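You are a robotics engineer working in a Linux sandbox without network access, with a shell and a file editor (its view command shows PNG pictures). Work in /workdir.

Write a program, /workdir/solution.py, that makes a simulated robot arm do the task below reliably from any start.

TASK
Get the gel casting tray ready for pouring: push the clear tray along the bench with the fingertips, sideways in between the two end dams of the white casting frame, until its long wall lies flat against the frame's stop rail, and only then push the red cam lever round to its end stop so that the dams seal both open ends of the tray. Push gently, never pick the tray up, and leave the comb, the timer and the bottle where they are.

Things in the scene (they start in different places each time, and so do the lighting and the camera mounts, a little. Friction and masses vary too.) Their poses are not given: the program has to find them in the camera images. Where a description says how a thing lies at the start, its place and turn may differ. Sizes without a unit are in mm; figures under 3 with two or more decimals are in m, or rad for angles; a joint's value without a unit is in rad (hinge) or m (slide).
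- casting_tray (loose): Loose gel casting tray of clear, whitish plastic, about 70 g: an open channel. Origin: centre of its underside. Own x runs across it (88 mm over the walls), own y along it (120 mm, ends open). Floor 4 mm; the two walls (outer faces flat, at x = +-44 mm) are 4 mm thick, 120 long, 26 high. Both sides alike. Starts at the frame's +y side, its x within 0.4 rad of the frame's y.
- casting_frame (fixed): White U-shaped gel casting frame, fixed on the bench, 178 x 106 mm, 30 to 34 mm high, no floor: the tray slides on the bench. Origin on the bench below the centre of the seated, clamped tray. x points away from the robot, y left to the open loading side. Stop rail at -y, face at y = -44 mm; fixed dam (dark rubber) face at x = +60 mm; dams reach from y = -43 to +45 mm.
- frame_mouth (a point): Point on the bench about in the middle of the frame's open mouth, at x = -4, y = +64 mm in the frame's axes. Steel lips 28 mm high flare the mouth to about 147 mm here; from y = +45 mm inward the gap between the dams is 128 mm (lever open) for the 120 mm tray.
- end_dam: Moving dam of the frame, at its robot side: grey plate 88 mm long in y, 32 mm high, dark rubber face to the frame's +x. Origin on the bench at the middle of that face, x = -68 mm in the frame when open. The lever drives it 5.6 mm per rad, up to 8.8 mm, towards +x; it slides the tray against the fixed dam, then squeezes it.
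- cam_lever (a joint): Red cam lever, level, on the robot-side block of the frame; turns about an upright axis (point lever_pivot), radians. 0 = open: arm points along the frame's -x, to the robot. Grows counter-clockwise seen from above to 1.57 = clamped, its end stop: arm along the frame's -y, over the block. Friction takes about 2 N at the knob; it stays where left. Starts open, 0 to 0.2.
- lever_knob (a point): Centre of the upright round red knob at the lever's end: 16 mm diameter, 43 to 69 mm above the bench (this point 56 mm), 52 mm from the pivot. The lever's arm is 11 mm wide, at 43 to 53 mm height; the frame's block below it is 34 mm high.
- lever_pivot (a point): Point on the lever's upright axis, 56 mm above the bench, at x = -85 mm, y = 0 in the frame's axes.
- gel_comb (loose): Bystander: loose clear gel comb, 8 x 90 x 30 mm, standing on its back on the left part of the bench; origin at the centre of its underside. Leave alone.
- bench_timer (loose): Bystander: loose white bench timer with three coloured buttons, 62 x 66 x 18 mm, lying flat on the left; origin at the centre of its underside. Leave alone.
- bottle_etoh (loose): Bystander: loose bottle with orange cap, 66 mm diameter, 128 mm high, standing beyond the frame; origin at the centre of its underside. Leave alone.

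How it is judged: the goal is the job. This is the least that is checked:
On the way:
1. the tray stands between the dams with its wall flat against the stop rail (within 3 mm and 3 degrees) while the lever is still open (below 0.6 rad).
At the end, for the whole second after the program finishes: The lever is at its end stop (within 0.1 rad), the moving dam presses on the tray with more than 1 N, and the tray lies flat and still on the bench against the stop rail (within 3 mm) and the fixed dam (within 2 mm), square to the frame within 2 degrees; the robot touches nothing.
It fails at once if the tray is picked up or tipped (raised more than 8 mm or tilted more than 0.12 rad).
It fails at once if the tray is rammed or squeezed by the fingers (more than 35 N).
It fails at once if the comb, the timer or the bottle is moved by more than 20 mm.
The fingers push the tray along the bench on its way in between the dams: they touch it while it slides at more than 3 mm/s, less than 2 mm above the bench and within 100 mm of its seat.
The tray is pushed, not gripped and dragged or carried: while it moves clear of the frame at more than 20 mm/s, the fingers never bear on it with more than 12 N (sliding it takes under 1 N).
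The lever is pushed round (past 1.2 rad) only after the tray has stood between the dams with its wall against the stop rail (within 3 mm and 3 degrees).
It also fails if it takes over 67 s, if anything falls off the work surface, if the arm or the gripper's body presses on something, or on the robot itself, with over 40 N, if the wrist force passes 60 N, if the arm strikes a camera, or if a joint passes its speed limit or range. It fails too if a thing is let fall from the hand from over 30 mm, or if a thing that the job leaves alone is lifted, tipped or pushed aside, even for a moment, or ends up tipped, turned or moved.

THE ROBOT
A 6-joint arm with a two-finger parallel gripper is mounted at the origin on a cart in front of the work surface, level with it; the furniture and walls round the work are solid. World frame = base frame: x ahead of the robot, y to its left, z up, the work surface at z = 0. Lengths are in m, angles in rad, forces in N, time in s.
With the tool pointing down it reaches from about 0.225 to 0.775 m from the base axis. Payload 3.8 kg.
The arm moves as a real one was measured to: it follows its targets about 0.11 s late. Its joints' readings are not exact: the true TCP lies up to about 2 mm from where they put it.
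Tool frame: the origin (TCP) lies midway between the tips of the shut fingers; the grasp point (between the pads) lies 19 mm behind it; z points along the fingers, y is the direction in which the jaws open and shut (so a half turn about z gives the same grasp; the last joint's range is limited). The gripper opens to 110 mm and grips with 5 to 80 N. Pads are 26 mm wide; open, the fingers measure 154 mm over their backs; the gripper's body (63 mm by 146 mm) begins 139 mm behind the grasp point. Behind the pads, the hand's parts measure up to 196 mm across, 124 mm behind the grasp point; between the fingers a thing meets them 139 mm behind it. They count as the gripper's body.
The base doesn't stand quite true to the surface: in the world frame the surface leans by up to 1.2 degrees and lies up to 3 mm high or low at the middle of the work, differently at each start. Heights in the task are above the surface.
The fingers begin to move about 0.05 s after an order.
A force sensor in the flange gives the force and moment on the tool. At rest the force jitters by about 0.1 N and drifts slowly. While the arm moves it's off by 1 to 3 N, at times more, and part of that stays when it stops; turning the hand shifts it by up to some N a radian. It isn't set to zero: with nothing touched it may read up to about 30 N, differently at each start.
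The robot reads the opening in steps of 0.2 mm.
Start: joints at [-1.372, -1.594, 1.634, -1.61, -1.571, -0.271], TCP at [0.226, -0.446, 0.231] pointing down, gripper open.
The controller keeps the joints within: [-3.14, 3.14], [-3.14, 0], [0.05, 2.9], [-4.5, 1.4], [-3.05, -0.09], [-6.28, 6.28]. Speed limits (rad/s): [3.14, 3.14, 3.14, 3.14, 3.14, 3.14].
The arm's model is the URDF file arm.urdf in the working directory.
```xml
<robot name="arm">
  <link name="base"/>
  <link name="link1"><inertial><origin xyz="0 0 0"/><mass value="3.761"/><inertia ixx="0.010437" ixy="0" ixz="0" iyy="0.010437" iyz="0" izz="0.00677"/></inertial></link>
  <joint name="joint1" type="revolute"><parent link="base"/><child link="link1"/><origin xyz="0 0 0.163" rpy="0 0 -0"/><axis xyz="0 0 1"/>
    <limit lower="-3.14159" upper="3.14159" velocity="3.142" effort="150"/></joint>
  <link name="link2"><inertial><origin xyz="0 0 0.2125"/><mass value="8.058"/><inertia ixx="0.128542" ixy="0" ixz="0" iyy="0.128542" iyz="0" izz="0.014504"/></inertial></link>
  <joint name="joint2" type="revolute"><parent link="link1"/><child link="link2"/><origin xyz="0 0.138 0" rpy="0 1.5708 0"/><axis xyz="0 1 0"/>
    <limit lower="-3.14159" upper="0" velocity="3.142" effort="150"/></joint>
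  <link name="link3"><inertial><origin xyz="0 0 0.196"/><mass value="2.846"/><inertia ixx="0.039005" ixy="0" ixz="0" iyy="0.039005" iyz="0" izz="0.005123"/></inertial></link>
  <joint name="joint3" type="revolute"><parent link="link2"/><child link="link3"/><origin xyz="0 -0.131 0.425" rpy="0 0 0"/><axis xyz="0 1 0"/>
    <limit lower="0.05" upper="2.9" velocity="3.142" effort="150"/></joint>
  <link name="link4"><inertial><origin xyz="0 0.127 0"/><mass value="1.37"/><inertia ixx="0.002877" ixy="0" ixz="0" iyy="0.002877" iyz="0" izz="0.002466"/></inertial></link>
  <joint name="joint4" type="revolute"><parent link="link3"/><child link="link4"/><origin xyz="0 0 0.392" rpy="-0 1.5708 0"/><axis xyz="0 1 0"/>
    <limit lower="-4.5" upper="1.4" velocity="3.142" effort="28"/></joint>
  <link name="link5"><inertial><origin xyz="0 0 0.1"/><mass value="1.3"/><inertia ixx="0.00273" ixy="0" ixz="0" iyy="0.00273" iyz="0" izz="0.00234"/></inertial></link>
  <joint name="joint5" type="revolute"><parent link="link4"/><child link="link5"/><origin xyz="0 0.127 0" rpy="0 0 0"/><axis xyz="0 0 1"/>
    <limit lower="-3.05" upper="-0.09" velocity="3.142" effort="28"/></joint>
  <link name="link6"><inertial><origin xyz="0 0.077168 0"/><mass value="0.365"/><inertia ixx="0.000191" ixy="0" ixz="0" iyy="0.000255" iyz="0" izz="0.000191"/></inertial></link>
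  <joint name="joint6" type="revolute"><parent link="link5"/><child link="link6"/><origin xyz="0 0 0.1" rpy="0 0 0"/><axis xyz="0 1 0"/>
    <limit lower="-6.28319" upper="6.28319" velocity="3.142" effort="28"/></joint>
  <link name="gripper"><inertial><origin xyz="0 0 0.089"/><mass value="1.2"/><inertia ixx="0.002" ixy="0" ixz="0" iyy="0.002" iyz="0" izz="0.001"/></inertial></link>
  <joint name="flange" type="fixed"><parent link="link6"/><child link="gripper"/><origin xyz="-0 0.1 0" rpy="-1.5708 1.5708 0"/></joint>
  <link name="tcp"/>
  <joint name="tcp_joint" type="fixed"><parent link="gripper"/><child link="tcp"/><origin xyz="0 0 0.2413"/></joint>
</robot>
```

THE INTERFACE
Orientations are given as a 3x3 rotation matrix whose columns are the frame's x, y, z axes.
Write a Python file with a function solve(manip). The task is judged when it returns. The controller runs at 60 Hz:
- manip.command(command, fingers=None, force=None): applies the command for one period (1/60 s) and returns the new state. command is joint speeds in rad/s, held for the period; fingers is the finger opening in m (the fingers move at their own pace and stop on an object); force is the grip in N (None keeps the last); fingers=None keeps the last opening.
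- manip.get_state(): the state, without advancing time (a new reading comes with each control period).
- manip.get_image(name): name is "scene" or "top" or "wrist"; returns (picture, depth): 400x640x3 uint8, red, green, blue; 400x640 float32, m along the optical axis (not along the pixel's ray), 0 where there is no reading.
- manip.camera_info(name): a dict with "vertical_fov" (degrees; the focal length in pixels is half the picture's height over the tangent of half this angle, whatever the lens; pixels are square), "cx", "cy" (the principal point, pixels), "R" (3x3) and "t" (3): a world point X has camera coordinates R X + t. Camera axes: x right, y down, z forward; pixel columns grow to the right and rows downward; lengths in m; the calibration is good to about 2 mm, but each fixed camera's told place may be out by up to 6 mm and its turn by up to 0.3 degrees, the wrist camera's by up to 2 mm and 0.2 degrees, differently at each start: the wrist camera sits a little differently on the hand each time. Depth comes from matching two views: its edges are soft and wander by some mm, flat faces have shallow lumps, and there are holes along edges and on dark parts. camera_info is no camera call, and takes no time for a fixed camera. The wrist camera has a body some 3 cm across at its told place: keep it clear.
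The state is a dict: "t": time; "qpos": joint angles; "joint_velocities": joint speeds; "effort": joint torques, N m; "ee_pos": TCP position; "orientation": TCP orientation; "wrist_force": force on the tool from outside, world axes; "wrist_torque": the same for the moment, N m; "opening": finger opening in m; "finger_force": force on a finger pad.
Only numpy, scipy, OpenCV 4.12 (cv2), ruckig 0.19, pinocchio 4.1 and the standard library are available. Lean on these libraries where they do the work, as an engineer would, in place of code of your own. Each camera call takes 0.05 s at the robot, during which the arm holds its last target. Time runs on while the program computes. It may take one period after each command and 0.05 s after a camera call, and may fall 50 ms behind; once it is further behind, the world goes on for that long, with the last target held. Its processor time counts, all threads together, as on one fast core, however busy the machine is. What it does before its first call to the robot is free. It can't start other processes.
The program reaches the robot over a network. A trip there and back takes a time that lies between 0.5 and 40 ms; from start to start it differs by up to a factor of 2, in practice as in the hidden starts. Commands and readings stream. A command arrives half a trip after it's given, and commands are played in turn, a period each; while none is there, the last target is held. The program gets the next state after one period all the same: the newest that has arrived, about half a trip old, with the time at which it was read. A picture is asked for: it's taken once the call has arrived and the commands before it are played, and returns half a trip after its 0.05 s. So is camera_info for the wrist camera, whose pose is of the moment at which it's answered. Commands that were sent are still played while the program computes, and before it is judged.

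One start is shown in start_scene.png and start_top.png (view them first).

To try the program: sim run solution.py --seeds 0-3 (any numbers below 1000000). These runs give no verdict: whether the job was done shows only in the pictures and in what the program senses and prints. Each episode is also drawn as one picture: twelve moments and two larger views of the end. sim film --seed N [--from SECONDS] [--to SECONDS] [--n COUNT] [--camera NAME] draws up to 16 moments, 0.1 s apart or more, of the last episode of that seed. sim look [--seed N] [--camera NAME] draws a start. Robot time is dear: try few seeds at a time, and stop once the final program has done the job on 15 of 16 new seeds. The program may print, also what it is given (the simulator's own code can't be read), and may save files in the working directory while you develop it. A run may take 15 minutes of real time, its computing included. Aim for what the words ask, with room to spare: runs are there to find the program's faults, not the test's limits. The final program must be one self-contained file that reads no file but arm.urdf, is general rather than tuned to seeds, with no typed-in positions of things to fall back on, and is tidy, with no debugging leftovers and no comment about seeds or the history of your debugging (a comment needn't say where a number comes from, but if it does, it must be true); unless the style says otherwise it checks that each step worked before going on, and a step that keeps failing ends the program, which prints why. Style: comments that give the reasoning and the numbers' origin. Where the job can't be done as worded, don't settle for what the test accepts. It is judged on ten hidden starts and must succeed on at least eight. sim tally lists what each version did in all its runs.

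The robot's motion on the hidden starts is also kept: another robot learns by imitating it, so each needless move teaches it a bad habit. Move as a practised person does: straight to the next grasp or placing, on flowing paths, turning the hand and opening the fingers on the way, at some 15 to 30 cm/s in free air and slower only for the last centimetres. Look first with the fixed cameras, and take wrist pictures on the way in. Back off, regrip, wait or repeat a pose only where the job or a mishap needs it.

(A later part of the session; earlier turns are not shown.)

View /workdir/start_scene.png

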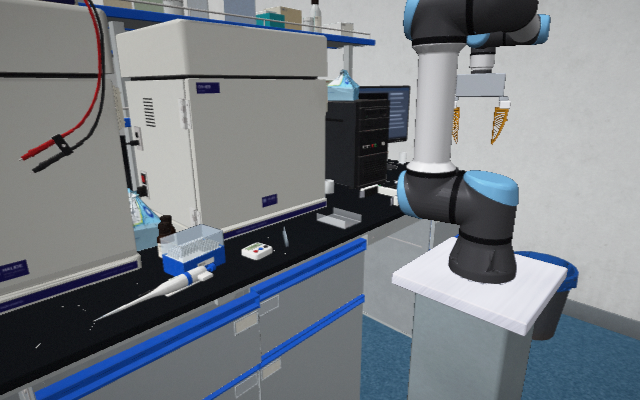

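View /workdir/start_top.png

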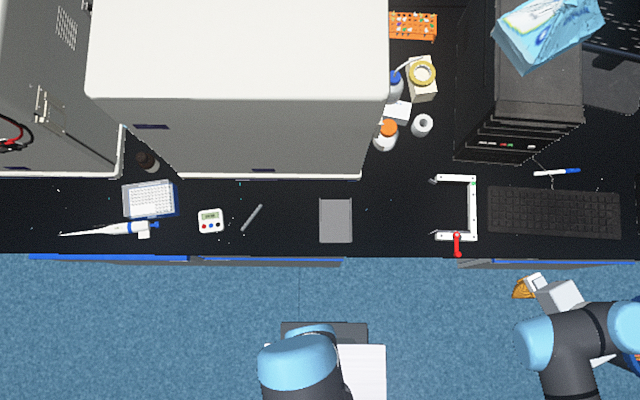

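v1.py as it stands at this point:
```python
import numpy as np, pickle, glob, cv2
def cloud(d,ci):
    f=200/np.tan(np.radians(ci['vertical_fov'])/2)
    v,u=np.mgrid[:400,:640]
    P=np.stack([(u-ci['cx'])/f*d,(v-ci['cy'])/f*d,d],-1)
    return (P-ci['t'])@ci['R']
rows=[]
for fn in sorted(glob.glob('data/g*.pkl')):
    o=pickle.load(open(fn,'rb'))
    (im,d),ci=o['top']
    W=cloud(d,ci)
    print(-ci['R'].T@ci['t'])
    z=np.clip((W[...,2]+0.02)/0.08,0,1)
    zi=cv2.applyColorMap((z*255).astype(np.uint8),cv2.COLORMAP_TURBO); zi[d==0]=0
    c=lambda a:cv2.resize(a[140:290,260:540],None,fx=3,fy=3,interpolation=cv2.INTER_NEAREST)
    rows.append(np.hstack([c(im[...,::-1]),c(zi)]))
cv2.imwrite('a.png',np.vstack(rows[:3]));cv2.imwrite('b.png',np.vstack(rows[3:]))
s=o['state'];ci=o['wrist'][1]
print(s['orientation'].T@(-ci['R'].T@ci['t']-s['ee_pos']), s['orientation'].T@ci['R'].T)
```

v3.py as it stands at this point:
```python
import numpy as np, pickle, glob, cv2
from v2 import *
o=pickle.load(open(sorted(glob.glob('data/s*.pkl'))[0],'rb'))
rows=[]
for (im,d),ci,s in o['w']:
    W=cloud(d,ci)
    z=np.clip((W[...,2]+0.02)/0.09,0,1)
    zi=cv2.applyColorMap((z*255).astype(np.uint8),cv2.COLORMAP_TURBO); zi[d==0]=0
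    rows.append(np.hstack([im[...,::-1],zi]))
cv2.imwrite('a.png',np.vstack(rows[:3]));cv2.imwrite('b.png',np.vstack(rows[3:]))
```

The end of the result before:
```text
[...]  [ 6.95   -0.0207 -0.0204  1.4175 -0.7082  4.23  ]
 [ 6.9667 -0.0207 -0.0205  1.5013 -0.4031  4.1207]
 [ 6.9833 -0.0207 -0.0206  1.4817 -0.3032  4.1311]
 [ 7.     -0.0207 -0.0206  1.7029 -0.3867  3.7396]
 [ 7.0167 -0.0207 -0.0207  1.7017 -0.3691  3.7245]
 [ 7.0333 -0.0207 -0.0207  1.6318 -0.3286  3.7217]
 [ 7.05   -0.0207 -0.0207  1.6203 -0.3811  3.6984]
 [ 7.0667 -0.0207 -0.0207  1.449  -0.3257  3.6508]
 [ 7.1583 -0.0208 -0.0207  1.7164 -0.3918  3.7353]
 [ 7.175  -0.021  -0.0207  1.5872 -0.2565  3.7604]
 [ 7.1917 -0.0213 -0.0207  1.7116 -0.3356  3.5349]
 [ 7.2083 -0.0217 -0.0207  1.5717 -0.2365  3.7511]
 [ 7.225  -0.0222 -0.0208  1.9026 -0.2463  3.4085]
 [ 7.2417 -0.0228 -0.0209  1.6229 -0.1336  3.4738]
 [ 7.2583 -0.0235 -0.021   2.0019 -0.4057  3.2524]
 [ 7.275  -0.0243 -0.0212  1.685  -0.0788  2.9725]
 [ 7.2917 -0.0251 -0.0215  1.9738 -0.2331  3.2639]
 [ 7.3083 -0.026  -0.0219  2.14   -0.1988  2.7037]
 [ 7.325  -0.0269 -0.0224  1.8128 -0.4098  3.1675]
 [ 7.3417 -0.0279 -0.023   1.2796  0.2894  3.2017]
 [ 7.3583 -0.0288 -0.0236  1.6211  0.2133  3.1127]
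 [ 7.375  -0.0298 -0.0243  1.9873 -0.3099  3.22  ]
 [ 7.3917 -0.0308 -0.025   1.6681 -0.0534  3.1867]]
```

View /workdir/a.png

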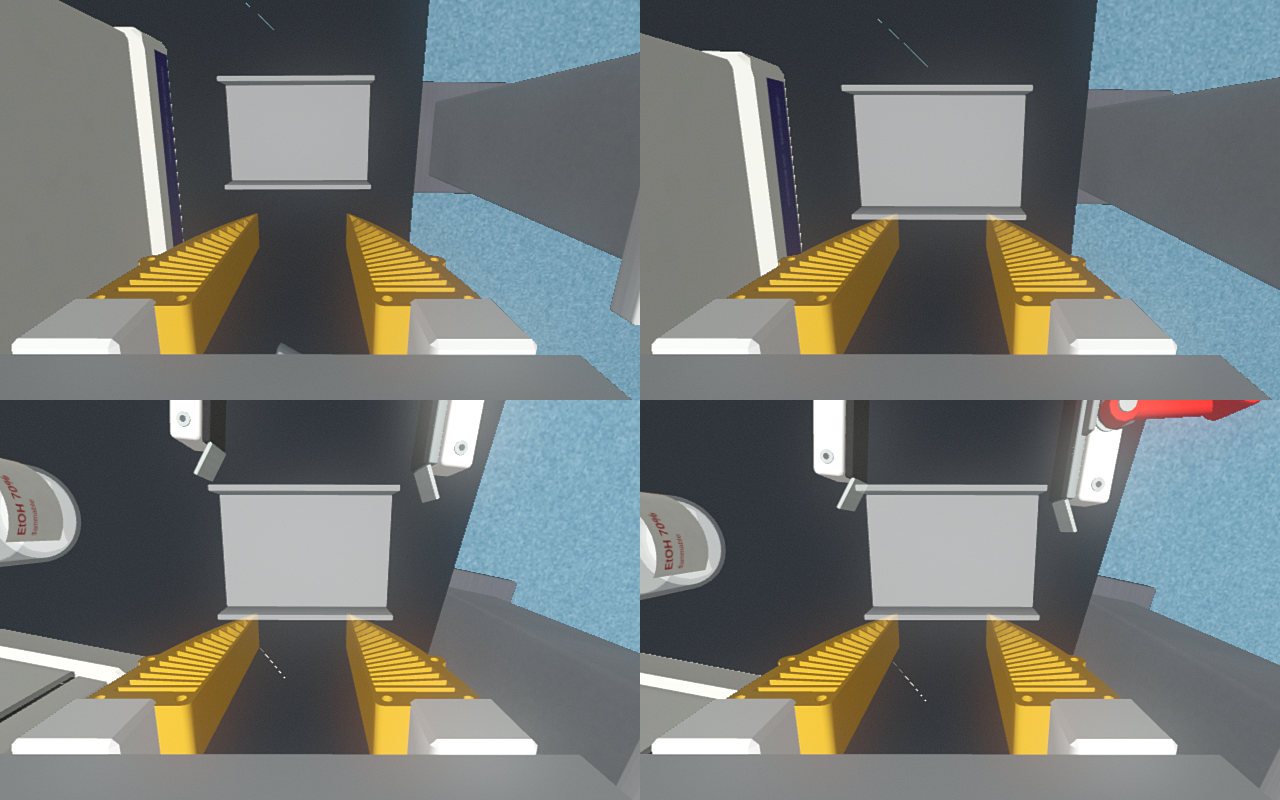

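```bash
cd /workdir; cat > solution.py <<'E'
"""Push the gel tray into its casting frame, then push the cam lever shut.

The top camera finds tray and frame. Two spread fingertips then bear on the
tray's wall. Two contacts fix its heading, so it can be steered along a planned
curve without a grip. Wrist pictures on the way take out the top camera's error
and check each step; the rail and the lever's end stop are found by force.

Planar poses are (x, y, turn). The tray's pose is taken with x ALONG the channel,
so that a seated tray has the frame's own pose. Hand poses are
(x, y, z, yaw, lean, opening). Units are m, rad, s and N unless marked mm.
"""
from collections import deque, namedtuple

import cv2
import numpy as np
import pinocchio as pin
from ruckig import InputParameter, Ruckig, Trajectory
from scipy.interpolate import BPoly, BSpline, interp1d
from scipy.ndimage import map_coordinates
from scipy.optimize import least_squares

# ---- The things (from the task's description unless marked as measured) ----
TRAY_CORNERS = np.array([(0.06, 0.044), (0.06, -0.044), (-0.06, -0.044), (-0.06, 0.044)])
GAP_MIDDLE = -0.0035    # dams at x = +60 and -68 mm, or -67 with the lever at 0.2 rad
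PIVOT = np.array([-0.085, 0.0])
LEVER_LENGTH, LEVER_SHUT = 0.052, 1.57
KNOB_RADIUS, KNOB_TOP = 0.008, 0.069
BLOCK_TOP = 0.034
# Plan views as boxes (x0, x1, y0, y1) in mm. The frame's two blocks and rail, and
# the screws at the blocks' mouth ends, were measured in rectified wrist pictures.
TRAY_BOXES = [(-60, 60, -44, 44)]
FRAME_BOXES = [(66, 84, -58, 46), (-94, -76, -58, 46), (-76, 66, -58, -44)]
MOUTH_SCREWS = np.array([(0.075, 0.037), (-0.085, 0.037)])

# ---- The hand ----
FINGER_HALF = 0.013     # half the pad's width: a finger pushes with its flat side
# The body is 63 x 146 mm; at 60 mm opening the finger holders are just as wide.
HAND_CORNERS = np.array([(0.032, 0.073), (0.032, -0.073), (-0.032, -0.073), (-0.032, 0.073)])
HAND_HEIGHT = 0.143     # fingertip to those holders
MAX_LEAN = 0.22         # raises one tip 13 mm over the other; both still meet the 26 mm wall

# Where the hand pushes: its planar pose on the tray, the direction of the push,
# the opening, and the lower tip's height (the bench is known to about 2 mm).
Face = namedtuple("Face", "pose direction opening height")
WALL = Face(np.array([0, 0.044 + FINGER_HALF, np.pi / 2]), np.array([0, -1]), 0.060, 0.006)
# The tapered tips thicken outwards from +-37 mm, so they cover the wall ends at 40..44 mm.
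END = Face(np.array([-0.060 - FINGER_HALF, 0, np.pi]), np.array([1, 0]), 0.074, 0.006)
# The same wall from within, the tips above the 4 mm floor.
INSIDE = Face(np.array([0, 0.040 - FINGER_HALF, np.pi / 2]), np.array([0, 1]), 0.060, 0.009)

# ---- Steering a pushed tray ----
MAX_DRIFT = 0.33        # sideways per forward travel; in trials the tips slipped from about 0.47
MAX_OFFCENTRE = 0.028   # the push must act between the tips, which stand at +-30 mm
FRICTION_RADIUS = 0.055  # friction torque per force; trial turns bound it below 58 mm
CHECK_Y = 0.108         # the tray's centre when its leading wall reaches the lips

# ---- Speeds and forces ----
FREE_SPEED, PUSH_SPEED = 0.30, 0.12
LOOK_SPEED = 0.05       # a picture holds the target briefly; at this speed that is no jolt
ENTRY_SPEED = 0.06
CREEP_SPEED = 0.008     # the arm lags 0.11 s, so this overruns a hard stop by under 1 mm
TOUCH_FORCE = 4.0       # above the sensor's 1 to 3 N of error in motion
BUMP_FORCE = 10.0       # far more than the tray (1 N) or the lever (2 N) should take
PERIOD = 1 / 60


class Failure(Exception):
    """A step did not work, and trying again is of no use."""


# ================================ Geometry ================================

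def rot2(angle):
    c, s = np.cos(angle), np.sin(angle)
    return np.array([[c, -s], [s, c]])


def place(pose, points):
    """Points given in a pose's own axes, in the outer axes. Broadcasts over both."""
    c, s = np.cos(pose[..., 2]), np.sin(pose[..., 2])
    x, y = np.moveaxis(np.asarray(points), -1, 0)
    return np.stack([pose[..., 0] + c * x - s * y, pose[..., 1] + s * x + c * y], axis=-1)


def local(pose, points):
    return (points - pose[:2]) @ rot2(pose[2])


def compose(base, pose):
    turn = base[..., 2:] + pose[..., 2:]
    return np.concatenate([place(base, pose[..., :2]), turn], axis=-1)


def relative(base, pose):
    return np.r_[local(base, pose[:2]), pose[2] - base[2]]


def lift(bench, xy, height):
    """World points at a height above the bench plane z = a x + b y + c."""
    z = xy @ bench[:2] + bench[2] + height
    return np.concatenate([xy, z[..., None]], axis=-1)


def bezier(*controls):
    return BPoly(np.array(controls)[:, None], [0, 1])(np.linspace(0, 1, 120))


def blend(path, start, length):
    """The path shifted to begin at start, the shift dying away over a length of travel."""
    travel = np.r_[0, np.cumsum(np.linalg.norm(np.diff(path[:, :2], axis=0), axis=1))]
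    u = np.clip(travel / min(length, travel[-1]), 0, 1)
    return path + np.outer(1 - u * u * (3 - 2 * u), start - path[0])


def moved(hand, xy=(0, 0), up=0.0):
    return hand + np.r_[xy, up, 0, 0, 0]


# ================================= Seeing =================================

class View:
    """One picture and its camera; a world point X has camera coordinates R X + t."""

    def __init__(self, picture, depth, info, R, t):
        self.picture, self.depth, self.R, self.t = picture, depth, R, t
        self.focal = picture.shape[0] / 2 / np.tan(np.radians(info["vertical_fov"]) / 2)
        self.centre = np.array([info["cx"], info["cy"]])
        self.eye = -R.T @ t
        # The weakest colour is high on tray and frame, low on bench, lever and fingers.
        red, green, blue = cv2.split(picture)
        self.white = cv2.min(cv2.min(red, green), blue).astype(np.float32)

    def project(self, points):
        cam = points @ self.R.T + self.t
        return cam[..., :2] / cam[..., 2:] * self.focal + self.centre

    def whiteness(self, points):
        """Whiteness where world points appear; nan outside the picture."""
        px = self.project(points)
        return map_coordinates(self.white, [px[..., 1], px[..., 0]], order=1, cval=np.nan)

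    def cloud(self, stride=1, mask=True):
        v, u = np.nonzero(((self.depth > 0) & mask)[::stride, ::stride])
        v, u = v * stride, u * stride
        rays = np.c_[(np.c_[u, v] - self.centre) / self.focal, np.ones(len(u))]
        return self.eye + rays * self.depth[v, u, None] @ self.R


def fit_bench(view):
    """The bench plane, from depth. A 1.2 degree lean keeps it within 20 mm of z = 0."""
    points = view.cloud(stride=5)
    radius = np.hypot(points[:, 0], points[:, 1])
    points = points[(abs(points[:, 2]) < 0.02) & (radius > 0.3) & (radius < 0.775)]  # not the cart
    if len(points) < 200:
        raise Failure("the bench is not in view")
    design = np.c_[points[:, :2], np.ones(len(points))]
    keep = np.ones(len(points), bool)
    for band in (0.008, 0.005, 0.003, 0.002, 0.002, 0.002):  # ends below the tray's 4 mm floor
        plane = np.linalg.lstsq(design[keep], points[keep, 2], rcond=None)[0]
        keep = abs(design @ plane - points[:, 2]) < band
    return plane


def search(view, bench, boxes, height, turns, name):
    """Rough pose of a bright shape anywhere in reach, by matching its plan view."""
    cell, half = 0.003, 36  # a cell is about one top-camera pixel
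    xs, ys = np.arange(0.225, 0.775, cell), np.arange(-0.6, 0.6, cell)
    grid = np.stack(np.meshgrid(xs, ys, indexing="ij"), axis=-1)
    px = view.project(lift(bench, grid, height)).astype(np.float32)
    plan = cv2.remap(view.white, px, None, cv2.INTER_LINEAR)
    ticks = np.arange(-half, half + 1) * cell * 1000
    patch = np.stack(np.meshgrid(ticks, ticks, indexing="ij"), axis=-1)
    matches = []
    for turn in turns:
        x, y = np.moveaxis(patch @ rot2(turn), -1, 0)
        shape = np.any([(x0 < x) & (x < x1) & (y0 < y) & (y < y1) for x0, x1, y0, y1 in boxes], axis=0)
        left, top, w, h = cv2.boundingRect(cv2.dilate(np.uint8(shape), np.ones((9, 9))))  # dark rim
        scores = cv2.matchTemplate(plan, np.float32(shape[top:top + h, left:left + w]), cv2.TM_CCOEFF_NORMED)
        _, score, _, (col, row) = cv2.minMaxLoc(scores)
        matches.append((score, xs[0] + (row + half - top) * cell, ys[0] + (col + half - left) * cell, turn))
    score, *pose = max(matches)
    if score < 0.6:  # true matches scored 0.79 to 0.97
        raise Failure(f"the {name} is not to be seen")
    return np.array(pose)


def outline(*sides):
    """Samples (x, y, outward normal, foot, top) every 3 mm along upright faces.

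    A side is (start, end, foot height, top height) in mm, with the body on its left.
    """
    rows = []
    for start, end, foot, top in sides:
        along = np.subtract(end, start)
        length = np.linalg.norm(along)
        for point in np.linspace(start, end, int(length / 3) + 1):
            rows.append([*point / 1000, along[1] / length, -along[0] / length, foot / 1000, top / 1000])
    return np.array(rows)


TRAY_OUTLINE = outline(((60, -30), (60, 30), 0, 4), ((-60, 30), (-60, -30), 0, 4),
                       ((55, 44), (-55, 44), 0, 26), ((-55, -44), (55, -44), 0, 26))
# The frame's flanks are half shaded, which makes two rival edges, so a flank that faces
# the camera is left out (foot = nan). So is the stretch under the lever.
FRAME_OUTLINE = outline(((84, -54), (84, 43), np.nan, 34), ((-70, -58), (60, -58), np.nan, 30),
                        ((-94, 43), (-94, 16), np.nan, 34), ((-94, -22), (-94, -54), np.nan, 34))


def find_edges(view, bench, model, pose, reach):
    """For each outline sample, the steepest fall in whiteness along its normal."""
    xy, normal = place(pose, model[:, :2]), model[:, 2:4] @ rot2(pose[2]).T
    # A face turned to the camera is outlined by its foot, any other by its top.
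    facing = np.sum((view.eye[:2] - xy) * normal, axis=1) > 0
    height = np.where(facing, model[:, 4], model[:, 5])
    step = view.eye[2] / view.focal / 2  # half a pixel
    count = int(reach / step) + 4
    offsets = np.arange(-count, count + 1) * step
    profile = view.whiteness(lift(bench, xy[:, None] + offsets[:, None] * normal[:, None], height[:, None]))
    fall = np.nan_to_num(profile[:, :-2] - profile[:, 2:])
    window = np.argmax(fall[:, 3:-3], axis=1)[:, None] + np.arange(7)
    weight = np.take_along_axis(fall, window, axis=1).clip(1e-6)
    shift = np.average(offsets[window + 1], weights=weight, axis=1)
    seen = (weight.sum(axis=1) > 60) & np.isfinite(profile).all(axis=1)  # a step of 30 grey levels
    return model[seen], (xy + shift[:, None] * normal)[seen]


def fit_outline(view, bench, model, guess, reaches=(0.016, 0.004)):
    """The pose that lays an outline on the picture's edges, or None if it does not fit.

    Colour edges are used because depth edges wander. The first reach covers the top
    camera's error (6 mm, and 0.3 degrees at 1.4 m).
    """
    pose = guess
    for reach in reaches:
        samples, edges = find_edges(view, bench, model, pose, reach)
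        if len(samples) < 20:
            return None
        fit = least_squares(lambda p: np.sum((local(p, edges) - samples[:, :2]) * samples[:, 2:4], axis=1),
                            pose, loss="soft_l1", f_scale=0.0005, x_scale=[1, 1, 10], xtol=1e-4)
        pose = fit.x
    support = np.abs(samples[abs(fit.fun) < 0.0015, 2:4]).sum(axis=0)
    return pose if support.min() >= 12 else None  # edges both ways, or the pose could slide


def fit_mouth(view, bench, frame):
    """The frame's pose from the two screws by its mouth, all that shows ahead of a pushed tray."""
    ticks = np.arange(-15, 16) * 0.0004  # +-6 mm stays on the 18 mm wide block
    patch = np.stack(np.meshgrid(ticks, ticks, indexing="ij"), axis=-1)
    errors = []
    for screw in MOUTH_SCREWS:
        white = view.whiteness(lift(bench, place(frame, screw + patch), BLOCK_TOP))
        if np.isnan(white).any():
            continue
        # A difference of blurs answers to the 3 mm dark socket, and less to a block's edge.
        dot = cv2.GaussianBlur(white, (0, 0), 6) - cv2.GaussianBlur(white, (0, 0), 2)
        row, col = np.unravel_index(np.argmax(dot), dot.shape)
        if dot[row, col] > 15 and 1 < min(row, col) and max(row, col) < len(ticks) - 2:
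            errors.append(patch[row, col])
    if not errors or np.ptp(errors, axis=0).max() > 0.003:
        return None
    return np.r_[place(frame, np.mean(errors, axis=0)), frame[2]]


def lever_angle(view, bench, frame):
    """The lever's angle, from the red top of its knob."""
    red, green, blue = cv2.split(view.picture)
    points = view.cloud(mask=(red > 70) & (red // 2 > cv2.max(green, blue)) & (green // 2 < blue + 10))
    height = points[:, 2] - lift(bench, points[:, :2], 0)[:, 2]
    arm = local(frame, points[:, :2]) - PIVOT
    knob = arm[(abs(height - KNOB_TOP) < 0.005) & (abs(np.hypot(*arm.T) - LEVER_LENGTH) < 0.012)]
    if len(knob) < 30:
        raise Failure("the lever's knob is not to be seen")
    x, y = np.median(knob, axis=0)
    return np.arctan2(-y, -x)


class Scene:
    """What is known of the bench, the frame, the tray and the furniture behind them."""

    def __init__(self, view):
        self.bench = fit_bench(view)
        rough = search(view, self.bench, FRAME_BOXES, 0.032, np.arange(-0.4, 0.41, 0.08), "frame")
        self.frame = fit_outline(view, self.bench, FRAME_OUTLINE, rough, (0.012, 0.004))
        if self.frame is None:
            raise Failure("the frame's outline does not fit the top picture")
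        self.tray = self.search_tray(view)
        self.anchored = False  # whether the top camera's error has been taken out

        # For each y, the nearest x of anything tall beyond the tray. The fifth nearest
        # point of each 20 mm strip is taken, to pass over stray depth readings.
        points = view.cloud(stride=2)
        points = points[(points[:, 2] > 0.08) & (points[:, 2] < 0.5) & (points[:, 0] > self.tray[0] + 0.06)]
        ys = np.arange(-0.6, 0.6, 0.005)
        xs = np.array([np.sort(np.r_[points[abs(points[:, 1] - y) < 0.01, 0], np.ones(5)])[4] for y in ys])
        # Corners are bevelled at 45 degrees, which gives the planner a slope to follow.
        self.backdrop = np.c_[np.min(xs + abs(ys[:, None] - ys), axis=1), ys]

    def room(self, xy):
        """How far in front of the furniture points are."""
        return np.interp(xy[..., 1], self.backdrop[:, 1], self.backdrop[:, 0]) - xy[..., 0]

    def search_tray(self, view):
        turns = self.frame[2] + np.arange(-0.6, 0.61, 0.12)
        tray = fit_outline(view, self.bench, TRAY_OUTLINE, search(view, self.bench, TRAY_BOXES, 0.01, turns, "tray"))
        if tray is None:
            raise Failure("the tray's outline does not fit the picture")
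        return tray

    def see_tray(self, view):
        """Find the tray where it is expected, or else anywhere in the view."""
        tray = fit_outline(view, self.bench, TRAY_OUTLINE, self.tray)
        if tray is None:
            tray = self.search_tray(view)
        if not self.anchored:
            # The tray has not moved yet, so the difference is the top camera's error,
            # and the other things seen in that picture share it.
            error = tray[:2] - self.tray[:2]
            self.frame[:2] += error
            self.backdrop += error
            self.anchored = True
        self.tray = tray

    def see_seat(self, view):
        """The tray's pose in the frame, both measured in one picture from close above."""
        frame = fit_outline(view, self.bench, FRAME_OUTLINE, self.frame, (0.006, 0.003))
        # The front wall is left out: against the pale rail it has no outline.
        model = TRAY_OUTLINE[TRAY_OUTLINE[:, 3] > -0.5]
        tray = fit_outline(view, self.bench, model, self.tray, (0.008, 0.003))
        if frame is None or tray is None:
            return None
        self.frame, self.tray = frame, tray
        return relative(frame, tray)

    def hand(self, planar, height, lean, opening):
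        """Hand poses for planar poses, with the lower fingertip at a height above the bench."""
        xyz = lift(self.bench, planar[..., :2], height + opening / 2 * np.sin(lean))
        ones = np.ones_like(planar[..., 2:])
        return np.concatenate([xyz, planar[..., 2:], lean * ones, opening * ones], axis=-1)


# ================================ Planning ================================

def plan_route(scene):
    """The gentlest course from the tray's pose in between the dams, in the frame's axes.

    Returns the course and whether the fingertips can hold the tray on it. Sideways
    drift is limited by their friction. Drift and turning together shift the line of
    the push along the wall (by the balance of moments), and it must stay between them.
    """
    start = relative(scene.frame, scene.tray)
    end_y = min(0.04, start[1] / 2)
    spline = BSpline(np.r_[0, 0, 0, np.linspace(0, 1, 6), 1, 1, 1], np.eye(8), 3)
    coarse, fine = spline(np.linspace(0, 1, 40)), spline(np.linspace(0, 1, 200))

    def course(free, basis):
        # The last two control points coincide, so the course ends straight and centred.
        x = basis @ np.r_[start[0], free[:5], GAP_MIDDLE, GAP_MIDDLE]
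        turn = basis @ np.r_[start[2], free[5:], 0, 0]
        return np.c_[x, np.linspace(start[1], end_y, len(basis)), turn]

    def demands(poses):
        dx, dy, dturn = np.diff(poses, axis=0).T
        c, s = np.cos(poses[1:, 2]), np.sin(poses[1:, 2])
        forward = np.maximum(s * dx - c * dy, 1e-5)
        drift = (c * dx + s * dy) / forward
        offcentre = 0.044 * drift + FRICTION_RADIUS ** 2 * dturn / forward
        corners = place(poses[:, None], TRAY_CORNERS)
        # Half the width allowed at each y: the dams less 3 mm, the lips less 6 mm, then open.
        allowed = np.interp(corners[..., 1], [0.045, 0.066, 0.4], [0.0605, 0.068, 0.7])
        rub = np.maximum(abs(corners[..., 0] - GAP_MIDDLE) - allowed, 0)
        return np.r_[drift / MAX_DRIFT, offcentre / MAX_OFFCENTRE], rub.ravel(), corners[:, :2]

    def cost(free):
        poses = course(free, coarse)
        steering, rub, far_corners = demands(poses)
        # The incubator's plinth stands some 8 mm proud of its front (seen in wrist depth).
        crowd = np.maximum(0.012 - scene.room(place(scene.frame, far_corners)), 0).ravel()
        # Squared terms weigh the worst moment most; the others keep the curve plain.
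        return np.r_[steering ** 2, 0.3 * steering, 2 * np.diff(steering[:39]), 2 * np.diff(steering[39:]),
                     rub / 0.001, crowd / 0.004]

    fade = np.linspace(0.85, 0, 5)
    guess = np.r_[GAP_MIDDLE + (start[0] - GAP_MIDDLE) * fade, start[2] * fade]
    free = least_squares(cost, guess, x_scale=[0.01] * 5 + [0.1] * 5, ftol=1e-3, max_nfev=40).x
    steering, rub, _ = demands(course(free, coarse))
    last_stretch = np.linspace([GAP_MIDDLE, end_y, 0], [GAP_MIDDLE, 0, 0], 41)[1:]
    return np.r_[course(free, fine), last_stretch], abs(steering).max() <= 1 and rub.max() < 0.0015


def lean_for(scene, face, trays):
    """How far to lean the hand towards the robot to pass the furniture by 18 mm."""
    corners = place(compose(trays, face.pose)[:, None], HAND_CORNERS)
    return np.clip((0.018 - scene.room(corners).min()) / HAND_HEIGHT, 0, MAX_LEAN)


# ================================= Moving =================================

class Arm:
    """Streams hand poses to the robot, watching the wrist force."""

    def __init__(self, manip):
        self.model = pin.buildModelFromUrdf("arm.urdf")
        self.data = self.model.createData()
        self.tcp = self.model.getFrameId("tcp")
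        self.manip = manip
        self.lens = manip.camera_info("wrist")
        self.state = manip.get_state()
        self.target = self.state["qpos"].copy()
        hand = self.forward(self.target)
        self.tcp_in_camera = pin.SE3(self.lens["R"], self.lens["t"]) * hand
        yaw = np.arctan2(hand.rotation[1, 0], hand.rotation[0, 0])
        self.pose = np.r_[hand.translation, yaw, 0, self.state["opening"]]
        self.speed = 0.0
        self.away = np.zeros(2)  # the way off whatever the fingers last pushed
        self.poses = deque([self.pose] * 10, maxlen=10)
        self.forces = deque([self.state["wrist_force"]] * 12, maxlen=12)

    def forward(self, q):
        pin.framesForwardKinematics(self.model, self.data, q)
        return self.data.oMf[self.tcp].copy()

    def step(self, pose):
        """Command one period. Steps are small, so two Newton steps solve the joints."""
        turn = pin.rpy.rotate("y", -pose[4]) @ pin.rpy.rpyToMatrix(np.pi, 0, pose[3])
        goal, q = pin.SE3(turn, pose[:3].copy()), self.target
        for _ in range(2):
            error = pin.log(self.forward(q).actInv(goal)).vector
            q = q + np.linalg.solve(pin.computeFrameJacobian(self.model, self.data, q, self.tcp), error)
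        self.state = self.manip.command((q - self.target) / PERIOD, fingers=pose[5], force=5)
        self.target, self.pose = q, pose
        self.poses.append(pose)
        self.forces.append(self.state["wrist_force"])

    def follow(self, path, speed, end_speed, limit=BUMP_FORCE, along=None):
        """Run along a path from the present speed. False if a force stopped it.

        The sensor has no zero, so the force counts from its value just before the
        path; if a direction is given, only the force against it counts.
        """
        # A radian of turn counts as 0.14 m, which keeps the joints under 80 % of their limit.
        steps = np.linalg.norm(np.diff(path[:, :5], axis=0) * [1, 1, 1, 0.14, 0.14], axis=1)
        travel = np.r_[0, np.cumsum(steps + 1e-9)]
        pose_at = interp1d(travel, path, axis=0)
        request, timing = InputParameter(1), Trajectory(1)
        request.current_position, request.current_velocity = [0], [self.speed]
        request.target_position, request.target_velocity = [travel[-1]], [end_speed]
        # Far below the bench's friction, so the tray never coasts off the fingers.
        request.max_velocity, request.max_acceleration, request.max_jerk = [speed], [0.8], [8.0]
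        Ruckig(1).calculate(request, timing)

        zero = np.mean(self.forces, axis=0)
        for t in np.linspace(0, timing.duration, max(round(timing.duration / PERIOD), 1) + 1)[1:]:
            self.step(pose_at(np.clip(timing.at_time(t)[0][0], 0, travel[-1])))
            force = (self.forces[-1] + self.forces[-2]) / 2 - zero
            if (np.linalg.norm(force) if along is None else -force[:2] @ along) > limit:
                # The target leads the arm by its lag; take that lead back at once.
                for pose in list(self.poses)[-4::-3]:
                    self.step(pose)
                self.speed = 0.0
                return False
        self.speed = end_speed
        return True

    def travel(self, path, speed, end_speed):
        """Follow a path that should be free. Turning the hand shifts the sensor, hence 15 N."""
        if not self.follow(path, speed, end_speed, limit=15):
            raise Failure("the hand met something on a path that should be free")

    def leave(self):
        """The first control points of a path that backs off a contact before it rises."""
        back = moved(self.pose, 0.015 * self.away)
        return self.pose, back, moved(back, up=max(0.09 - back[2], 0))

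    def look(self):
        """A wrist view, taken on the move, and the TCP's place at that moment."""
        before = self.state
        picture, depth = self.manip.get_image("wrist")
        after = self.state = self.manip.get_state()
        # The picture is taken at the start of the camera's 0.05 s.
        share = np.clip(1 - 0.05 / max(after["t"] - before["t"], 0.05), 0, 1)
        hand = self.forward(before["qpos"] + share * (after["qpos"] - before["qpos"]))
        camera = self.tcp_in_camera * hand.inverse()
        return View(picture, depth, self.lens, camera.rotation, camera.translation), hand.translation[:2]


# ================================= The job =================================

def hand_on(scene, face, trays, lean):
    return scene.hand(compose(trays, face.pose), face.height, lean, face.opening)


def meet_tray(arm, scene, face, lean):
    """Fly to a face of the tray, look on the way down, and arrive moving into it."""
    def poses():
        direction = rot2(scene.tray[2]) @ face.direction
        touch = hand_on(scene, face, scene.tray, lean)
        return direction, touch, moved(touch, -0.010 * direction)

    # 50 mm up, the tips clear the 26 mm walls whatever the top camera's error.
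    hover = moved(poses()[2], up=0.05)
    arm.travel(bezier(*arm.leave(), moved(hover, up=0.07), hover), FREE_SPEED, LOOK_SPEED)
    view, _ = arm.look()
    scene.bench = fit_bench(view)
    scene.see_tray(view)
    direction, touch, behind = poses()
    arm.travel(bezier(arm.pose, moved(arm.pose, up=-0.012), moved(behind, up=0.035), behind, behind, touch),
               PUSH_SPEED, 0.04)
    arm.away = -direction


def shove(arm, scene, face, change):
    """A short push that changes the tray's pose, given in the frame's axes, by a set amount."""
    def trays():
        start = relative(scene.frame, scene.tray)
        return compose(scene.frame, np.linspace(start, start + change, 60))

    lean = lean_for(scene, face, trays())
    meet_tray(arm, scene, face, lean)
    course = trays()
    path = hand_on(scene, face, course, lean)
    arm.follow(path, PUSH_SPEED, 0)  # the next look shows how far it got
    scene.tray = course[np.argmin(np.linalg.norm(path[:, :2] - arm.pose[:2], axis=1))]


def make_room(arm, scene):
    """Move a tray that is too near the mouth to be steered into it from where it lies."""
    x, y, turn = relative(scene.frame, scene.tray)
    # Stop 10 mm short of the centre line, which the push itself makes up,
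    # and keep the far corners 20 mm off the furniture.
    slide = min(GAP_MIDDLE - 0.010 - x, scene.room(place(scene.tray, TRAY_CORNERS)).min() - 0.020)
    # The front finger must pass the lip's tip at y = 64 mm.
    if slide > 0.010 and place(np.array([x, y, turn]), TRAY_CORNERS[2])[1] > 0.080:
        print("pushing the tray's end to bring it in line with the mouth")
        straighten = np.clip(-turn, -5 * slide, 5 * slide)  # no tighter than a 0.2 m radius
        shove(arm, scene, END, np.array([slide, slide * (turn + straighten / 2) / 2, straighten]))
    else:
        draw_back(arm, scene)


def draw_back(arm, scene):
    """Push the tray's wall from within, out of the mouth, to gain a run-up."""
    print("drawing the tray back from the mouth")
    _, y, turn = relative(scene.frame, scene.tray)
    distance = max(0.150 - y, 0.050)
    drift = 0 if y < CHECK_Y else -np.tan(turn) / 2
    shove(arm, scene, INSIDE, np.array([drift * distance, distance, -np.clip(turn, -0.2, 0.2)]))


def push_home(arm, scene, route):
    """Push the tray along the route to the rail. Returns the view of it seated, or None."""
    lean = lean_for(scene, WALL, compose(scene.frame, route))
    meet_tray(arm, scene, WALL, lean)
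    face = WALL

    def push(stretch, speed, end_speed):
        path = hand_on(scene, face, compose(scene.frame, stretch), lean)
        free = arm.follow(blend(path, arm.pose, 0.025), speed, end_speed)
        nearest = np.argmin(np.linalg.norm(path[:, :2] - arm.pose[:2], axis=1))
        scene.tray = compose(scene.frame, stretch[nearest])
        arm.away = -rot2(scene.tray[2]) @ face.direction
        return free

    check = np.argmax(route[:, 1] < CHECK_Y)
    if check < 2 or not push(route[:check + 1], PUSH_SPEED, LOOK_SPEED):
        return None

    # At the lips, measure how the tray really sits on the fingers and where the mouth is.
    view, tcp = arm.look()
    scene.see_tray(view)
    face = WALL._replace(pose=np.r_[local(scene.tray, tcp), WALL.pose[2]])
    frame = fit_mouth(view, scene.bench, scene.frame)
    # Without the screws, the rail's distance is known only from the top picture.
    doubt = 0.007 if frame is None else 0.003
    if frame is not None:
        scene.frame = frame
    error = relative(scene.frame, scene.tray) - route[check]
    print("DBG gate", (face.pose - WALL.pose) * 1000, error * 1000, frame is not None, lean)
    if abs(error[0]) > 0.008 or abs(error[2]) > 0.08:  # more than is left to steer out
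        arm.follow(bezier(arm.pose, moved(arm.pose, -0.004 * arm.away)), LOOK_SPEED, 0)
        return None
    rest = route[check:]
    if not push(rest[rest[:, 1] >= doubt], ENTRY_SPEED, CREEP_SPEED):
        return None

    inward = -arm.away
    arm.follow(bezier(arm.pose, moved(arm.pose, (doubt + 0.004) * inward)), CREEP_SPEED, 0, TOUCH_FORCE, inward)
    scene.tray = compose(scene.frame, route[-1])
    view, _ = arm.look()
    seat = scene.see_seat(view)
    print("DBG seat", None if seat is None else seat * 1000)
    # Half of what the job allows (3 mm, 3 degrees).
    return view if seat is not None and abs(seat[1]) < 0.0015 and abs(seat[2]) < 0.026 else None


def seat_tray(arm, scene):
    """Get the tray against the rail; returns the wrist view that shows it there."""
    pushes = 0
    for _ in range(6):
        route, steerable = plan_route(scene)
        if not steerable:
            make_room(arm, scene)
            continue
        view = push_home(arm, scene, route)
        if view is not None:
            return view
        pushes += 1
        if pushes == 3:
            break
        print("the tray did not reach the rail")
        draw_back(arm, scene)
    raise Failure("the tray could not be brought to the rail, so the lever is left open")


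def push_lever(arm, scene, angle):
    """Sweep the knob to its stop with the flat side of the shut fingers, and lift off."""
    def behind_knob(angles):
        # The hand turns with the lever, so it always pushes squarely on the knob.
        lever = np.c_[np.tile(PIVOT, (len(angles), 1)), angles]
        planar = compose(lever, np.array([-LEVER_LENGTH, KNOB_RADIUS + FINGER_HALF, np.pi / 2]))
        return scene.hand(compose(scene.frame, planar), BLOCK_TOP + 0.009, 0, 0.001)

    def heading(hand):
        return -np.array([np.cos(hand[3]), np.sin(hand[3])])

    # The last 0.07 rad (3.6 mm) cover the error in the stop's place and are crept.
    first = min(angle, LEVER_SHUT - 0.2)
    sweep = behind_knob(np.linspace(first, LEVER_SHUT - 0.07, 120))
    run_in = heading(sweep[0])
    arm.travel(bezier(*arm.leave(), moved(sweep[0], -0.05 * run_in, 0.02), moved(sweep[0], -0.04 * run_in), sweep[0]),
               FREE_SPEED * 2 / 3, 0.05)
    # Most of this speed is the hand's turning: the knob moves at about 70 mm/s.
    if arm.follow(sweep, 0.20, CREEP_SPEED, limit=15):
        along = heading(arm.pose)
        arm.follow(bezier(arm.pose, moved(arm.pose, 0.009 * along)), CREEP_SPEED, 0, TOUCH_FORCE, along)
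    arm.away = -heading(arm.pose)
    start, back, _ = arm.leave()
    arm.travel(bezier(start, back, moved(back, up=0.06)), FREE_SPEED * 2 / 3, 0)


def clamp_tray(arm, scene, view):
    """Shut the lever and check, from above, that it is at its stop with the tray still seated."""
    angle = lever_angle(view, scene.bench, scene.frame)
    print("DBG lever", angle)
    for _ in range(3):
        push_lever(arm, scene, angle)
        view, _ = arm.look()
        scene.tray = scene.frame.copy()
        seat = scene.see_seat(view)
        angle = lever_angle(view, scene.bench, scene.frame)
        if angle > LEVER_SHUT - 0.05:  # half of what the job allows
            break
    else:
        raise Failure(f"the lever stays at {angle:.2f} rad, short of its stop")
    if seat is None:
        raise Failure("the lever is shut, but the tray could not be measured in the frame")
    report = (f"lever at {angle:.2f} rad; tray {-seat[0] * 1000:.1f} mm from the fixed dam, "
              f"{seat[1] * 1000:.1f} mm from the rail, turned {np.degrees(seat[2]):.1f} degrees")
    if np.any(abs(seat) > [0.002, 0.003, np.radians(2)]):
        raise Failure("the tray is not seated: " + report)
    print("done:", report)


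def solve(manip):
    arm = Arm(manip)
    try:
        info = manip.camera_info("top")
        scene = Scene(View(*manip.get_image("top"), info, info["R"], info["t"]))
        clamp_tray(arm, scene, seat_tray(arm, scene))
    except Failure as reason:
        print("stopped:", reason)
E
cat > t3.py <<'E'
import pickle,glob,time
from solution import *
np.set_printoptions(precision=3,suppress=True,linewidth=170)
def mk(o): (im,d),ci=o[:2]; return View(im,d,ci,ci['R'],ci['t'])
ims=[]
for fn in sorted(glob.glob('data/g*.pkl')):
    o=pickle.load(open(fn,'rb'));t0=time.time()
    sc=Scene(mk(o['top']));t1=time.time();r,ok=plan_route(sc);t2=time.time()
    W=compose(sc.frame,r);lean=lean_for(sc,WALL,W)
    print(fn[-10:-4],relative(sc.frame,sc.tray),ok,'lean %.2f'%lean,'room %.3f'%sc.room(np.array([0,0.])),'%.2f %.2f'%(t1-t0,t2-t1),r[np.argmax(r[:,1]<CHECK_Y)])
    a=np.zeros((220,420,3),np.uint8);px=lambda p:np.int32(np.stack([(.1-p[...,1])*800,(.64-p[...,0])*800],-1))
    for p in W[::16]: cv2.polylines(a,[px(place(p,TRAY_CORNERS))],True,(0,200,0) if ok else (0,0,255))
    cv2.polylines(a,[px(compose(W,WALL.pose)[:,:2])],False,(0,255,255));cv2.polylines(a,[px(sc.backdrop)],False,(255,128,0))
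    cv2.polylines(a,[px(place(sc.frame,np.array([(70,64),(60,45),(60,-44),(-68,-44),(-68,45),(-77,64)])/1000))],False,(255,255,255))
    ims.append(a)
ims+=[ims[0]*0]*2
cv2.imwrite('a.png',np.vstack([np.hstack(ims[i:i+4]) for i in range(0,28,4)]))
for fn in sorted(glob.glob('data/s*.pkl')):
    o=pickle.load(open(fn,'rb'));sc=Scene(mk(o['top']))
    for n in range(3):
        v=mk(o['w'][n]);b=fit_bench(v);F=fit_outline(v,b,FRAME_OUTLINE,sc.frame)
        print(F,[relative(F,fit_mouth(v,b,compose(F,np.array(e))))*1000 for e in ([0,0,0],[.002,.004,0],[-.002,-.004,0])],lever_angle(v,b,F))
E
OMP_NUM_THREADS=1 python t3.py
```

View /workdir/a.png

```text
159978 [-0.026  0.308 -0.325] True lean 0.03 room 0.582 0.20 0.04 [-0.013  0.107  0.179]
160082 [-0.048  0.252 -0.252] True lean 0.04 room 0.591 0.14 0.04 [-0.021  0.107  0.307]
160305 [-0.011  0.16  -0.374] False lean 0.00 room 0.594 0.11 0.03 [-0.013  0.108  0.084]
163129 [-0.074  0.324  0.467] True lean 0.17 room 0.597 0.14 0.02 [-0.007  0.107  0.077]
169361 [-0.013  0.178 -0.317] True lean 0.02 room 0.588 0.11 0.04 [-0.015  0.108  0.149]
169585 [-0.012  0.24   0.045] True lean 0.00 room 0.590 0.11 0.02 [-0.005  0.107  0.031]
398290 [-0.035  0.298  0.295] True lean 0.09 room 0.580 0.08 0.01 [-0.004  0.107  0.03 ]
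398465 [ 0.002  0.211 -0.035] True lean 0.00 room 0.592 0.11 0.02 [-0.002  0.107 -0.023]
398467 [-0.012  0.288  0.198] True lean 0.00 room 0.602 0.11 0.02 [-0.002  0.107 -0.02 ]
398496 [ 0.003  0.187 -0.146] True lean 0.00 room 0.589 0.09 0.03 [-0.004  0.108 -0.023]
405774 [-0.037  0.19   0.149] True lean 0.00 room 0.597 0.10 0.03 [-0.015  0.108  0.197]
405873 [-0.068  0.158 -0.108] False lean 0.00 room 0.581 0.09 0.04 [-0.02   0.108  0.451]
405914 [-0.067  0.289 -0.228] True lean 0.00 room 0.579 0.11 0.03 [-0.021  0.107  0.317]
405939 [-0.048  0.219 -0.299] True lean 0.00 room 0.598 0.09 0.04 [-0.022  0.108  0.385]
412382 [ 0.022  0.264 -0.024] True lean 0.02 room 0.583 0.10 0.02 [ 0.002  0.107 -0.099]
413132 [-0.088  0.289 -0.044] True lean 0.00 room 0.589 0.10 0.04 [-0.02   0.108  0.315]
414061 [ 0.012  0.277 -0.088] True lean 0.00 room 0.588 0.14 0.02 [-0.002  0.107 -0.034]
414475 [-0.058  0.221 -0.11 ] True lean 0.00 room 0.583 0.15 0.07 [-0.02   0.107  0.308]
418983 [-0.078  0.15   0.039] False lean 0.22 room 0.582 0.17 0.05 [-0.026  0.108  0.466]
420182 [-0.056  0.284  0.118] True lean 0.11 room 0.586 0.15 0.04 [-0.011  0.107  0.153]
421596 [-0.041  0.249  0.071] True lean 0.00 room 0.581 0.16 0.04 [-0.012  0.107  0.154]
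422636 [-0.021  0.241 -0.154] True lean 0.00 room 0.602 0.16 0.04 [-0.012  0.108  0.139]
425327 [-0.03   0.315  0.148] True lean 0.00 room 0.591 0.15 0.03 [-0.005  0.108  0.04 ]
425933 [-0.024  0.226 -0.191] True lean 0.00 room 0.588 0.14 0.12 [-0.015  0.107  0.188]
427677 [-0.019  0.276 -0.062] True lean 0.00 room 0.580 0.15 0.03 [-0.007  0.108  0.073]
429010 [-0.029  0.244 -0.045] True lean 0.00 room 0.588 0.15 0.03 [-0.011  0.108  0.137]
[ 0.517 -0.281 -0.037] [array([0.8, 0.2, 0. ]), array([0.4, 0.4, 0. ]), array([ 0.4, -0. ,  0. ])] 0.04637114819827482
Traceback (most recent call last):
  File "/workdir/t3.py", line 22, in <module>
    print(F,[relative(F,fit_mouth(v,b,compose(F,np.array(e))))*1000 for e in ([0,0,0],[.002,.004,0],[-.002,-.004,0])],lever_angle(v,b,F))
             ~~~~~~~~^^^^^^^^^^^^^^^^^^^^^^^^^^^^^^^^^^^^^^^^^
  File "/workdir/solution.py", line 95, in relative
    return np.r_[local(base, pose[:2]), pose[2] - base[2]]
                             ~~~~^^^^
TypeError: 'NoneType' object is not subscriptable
```

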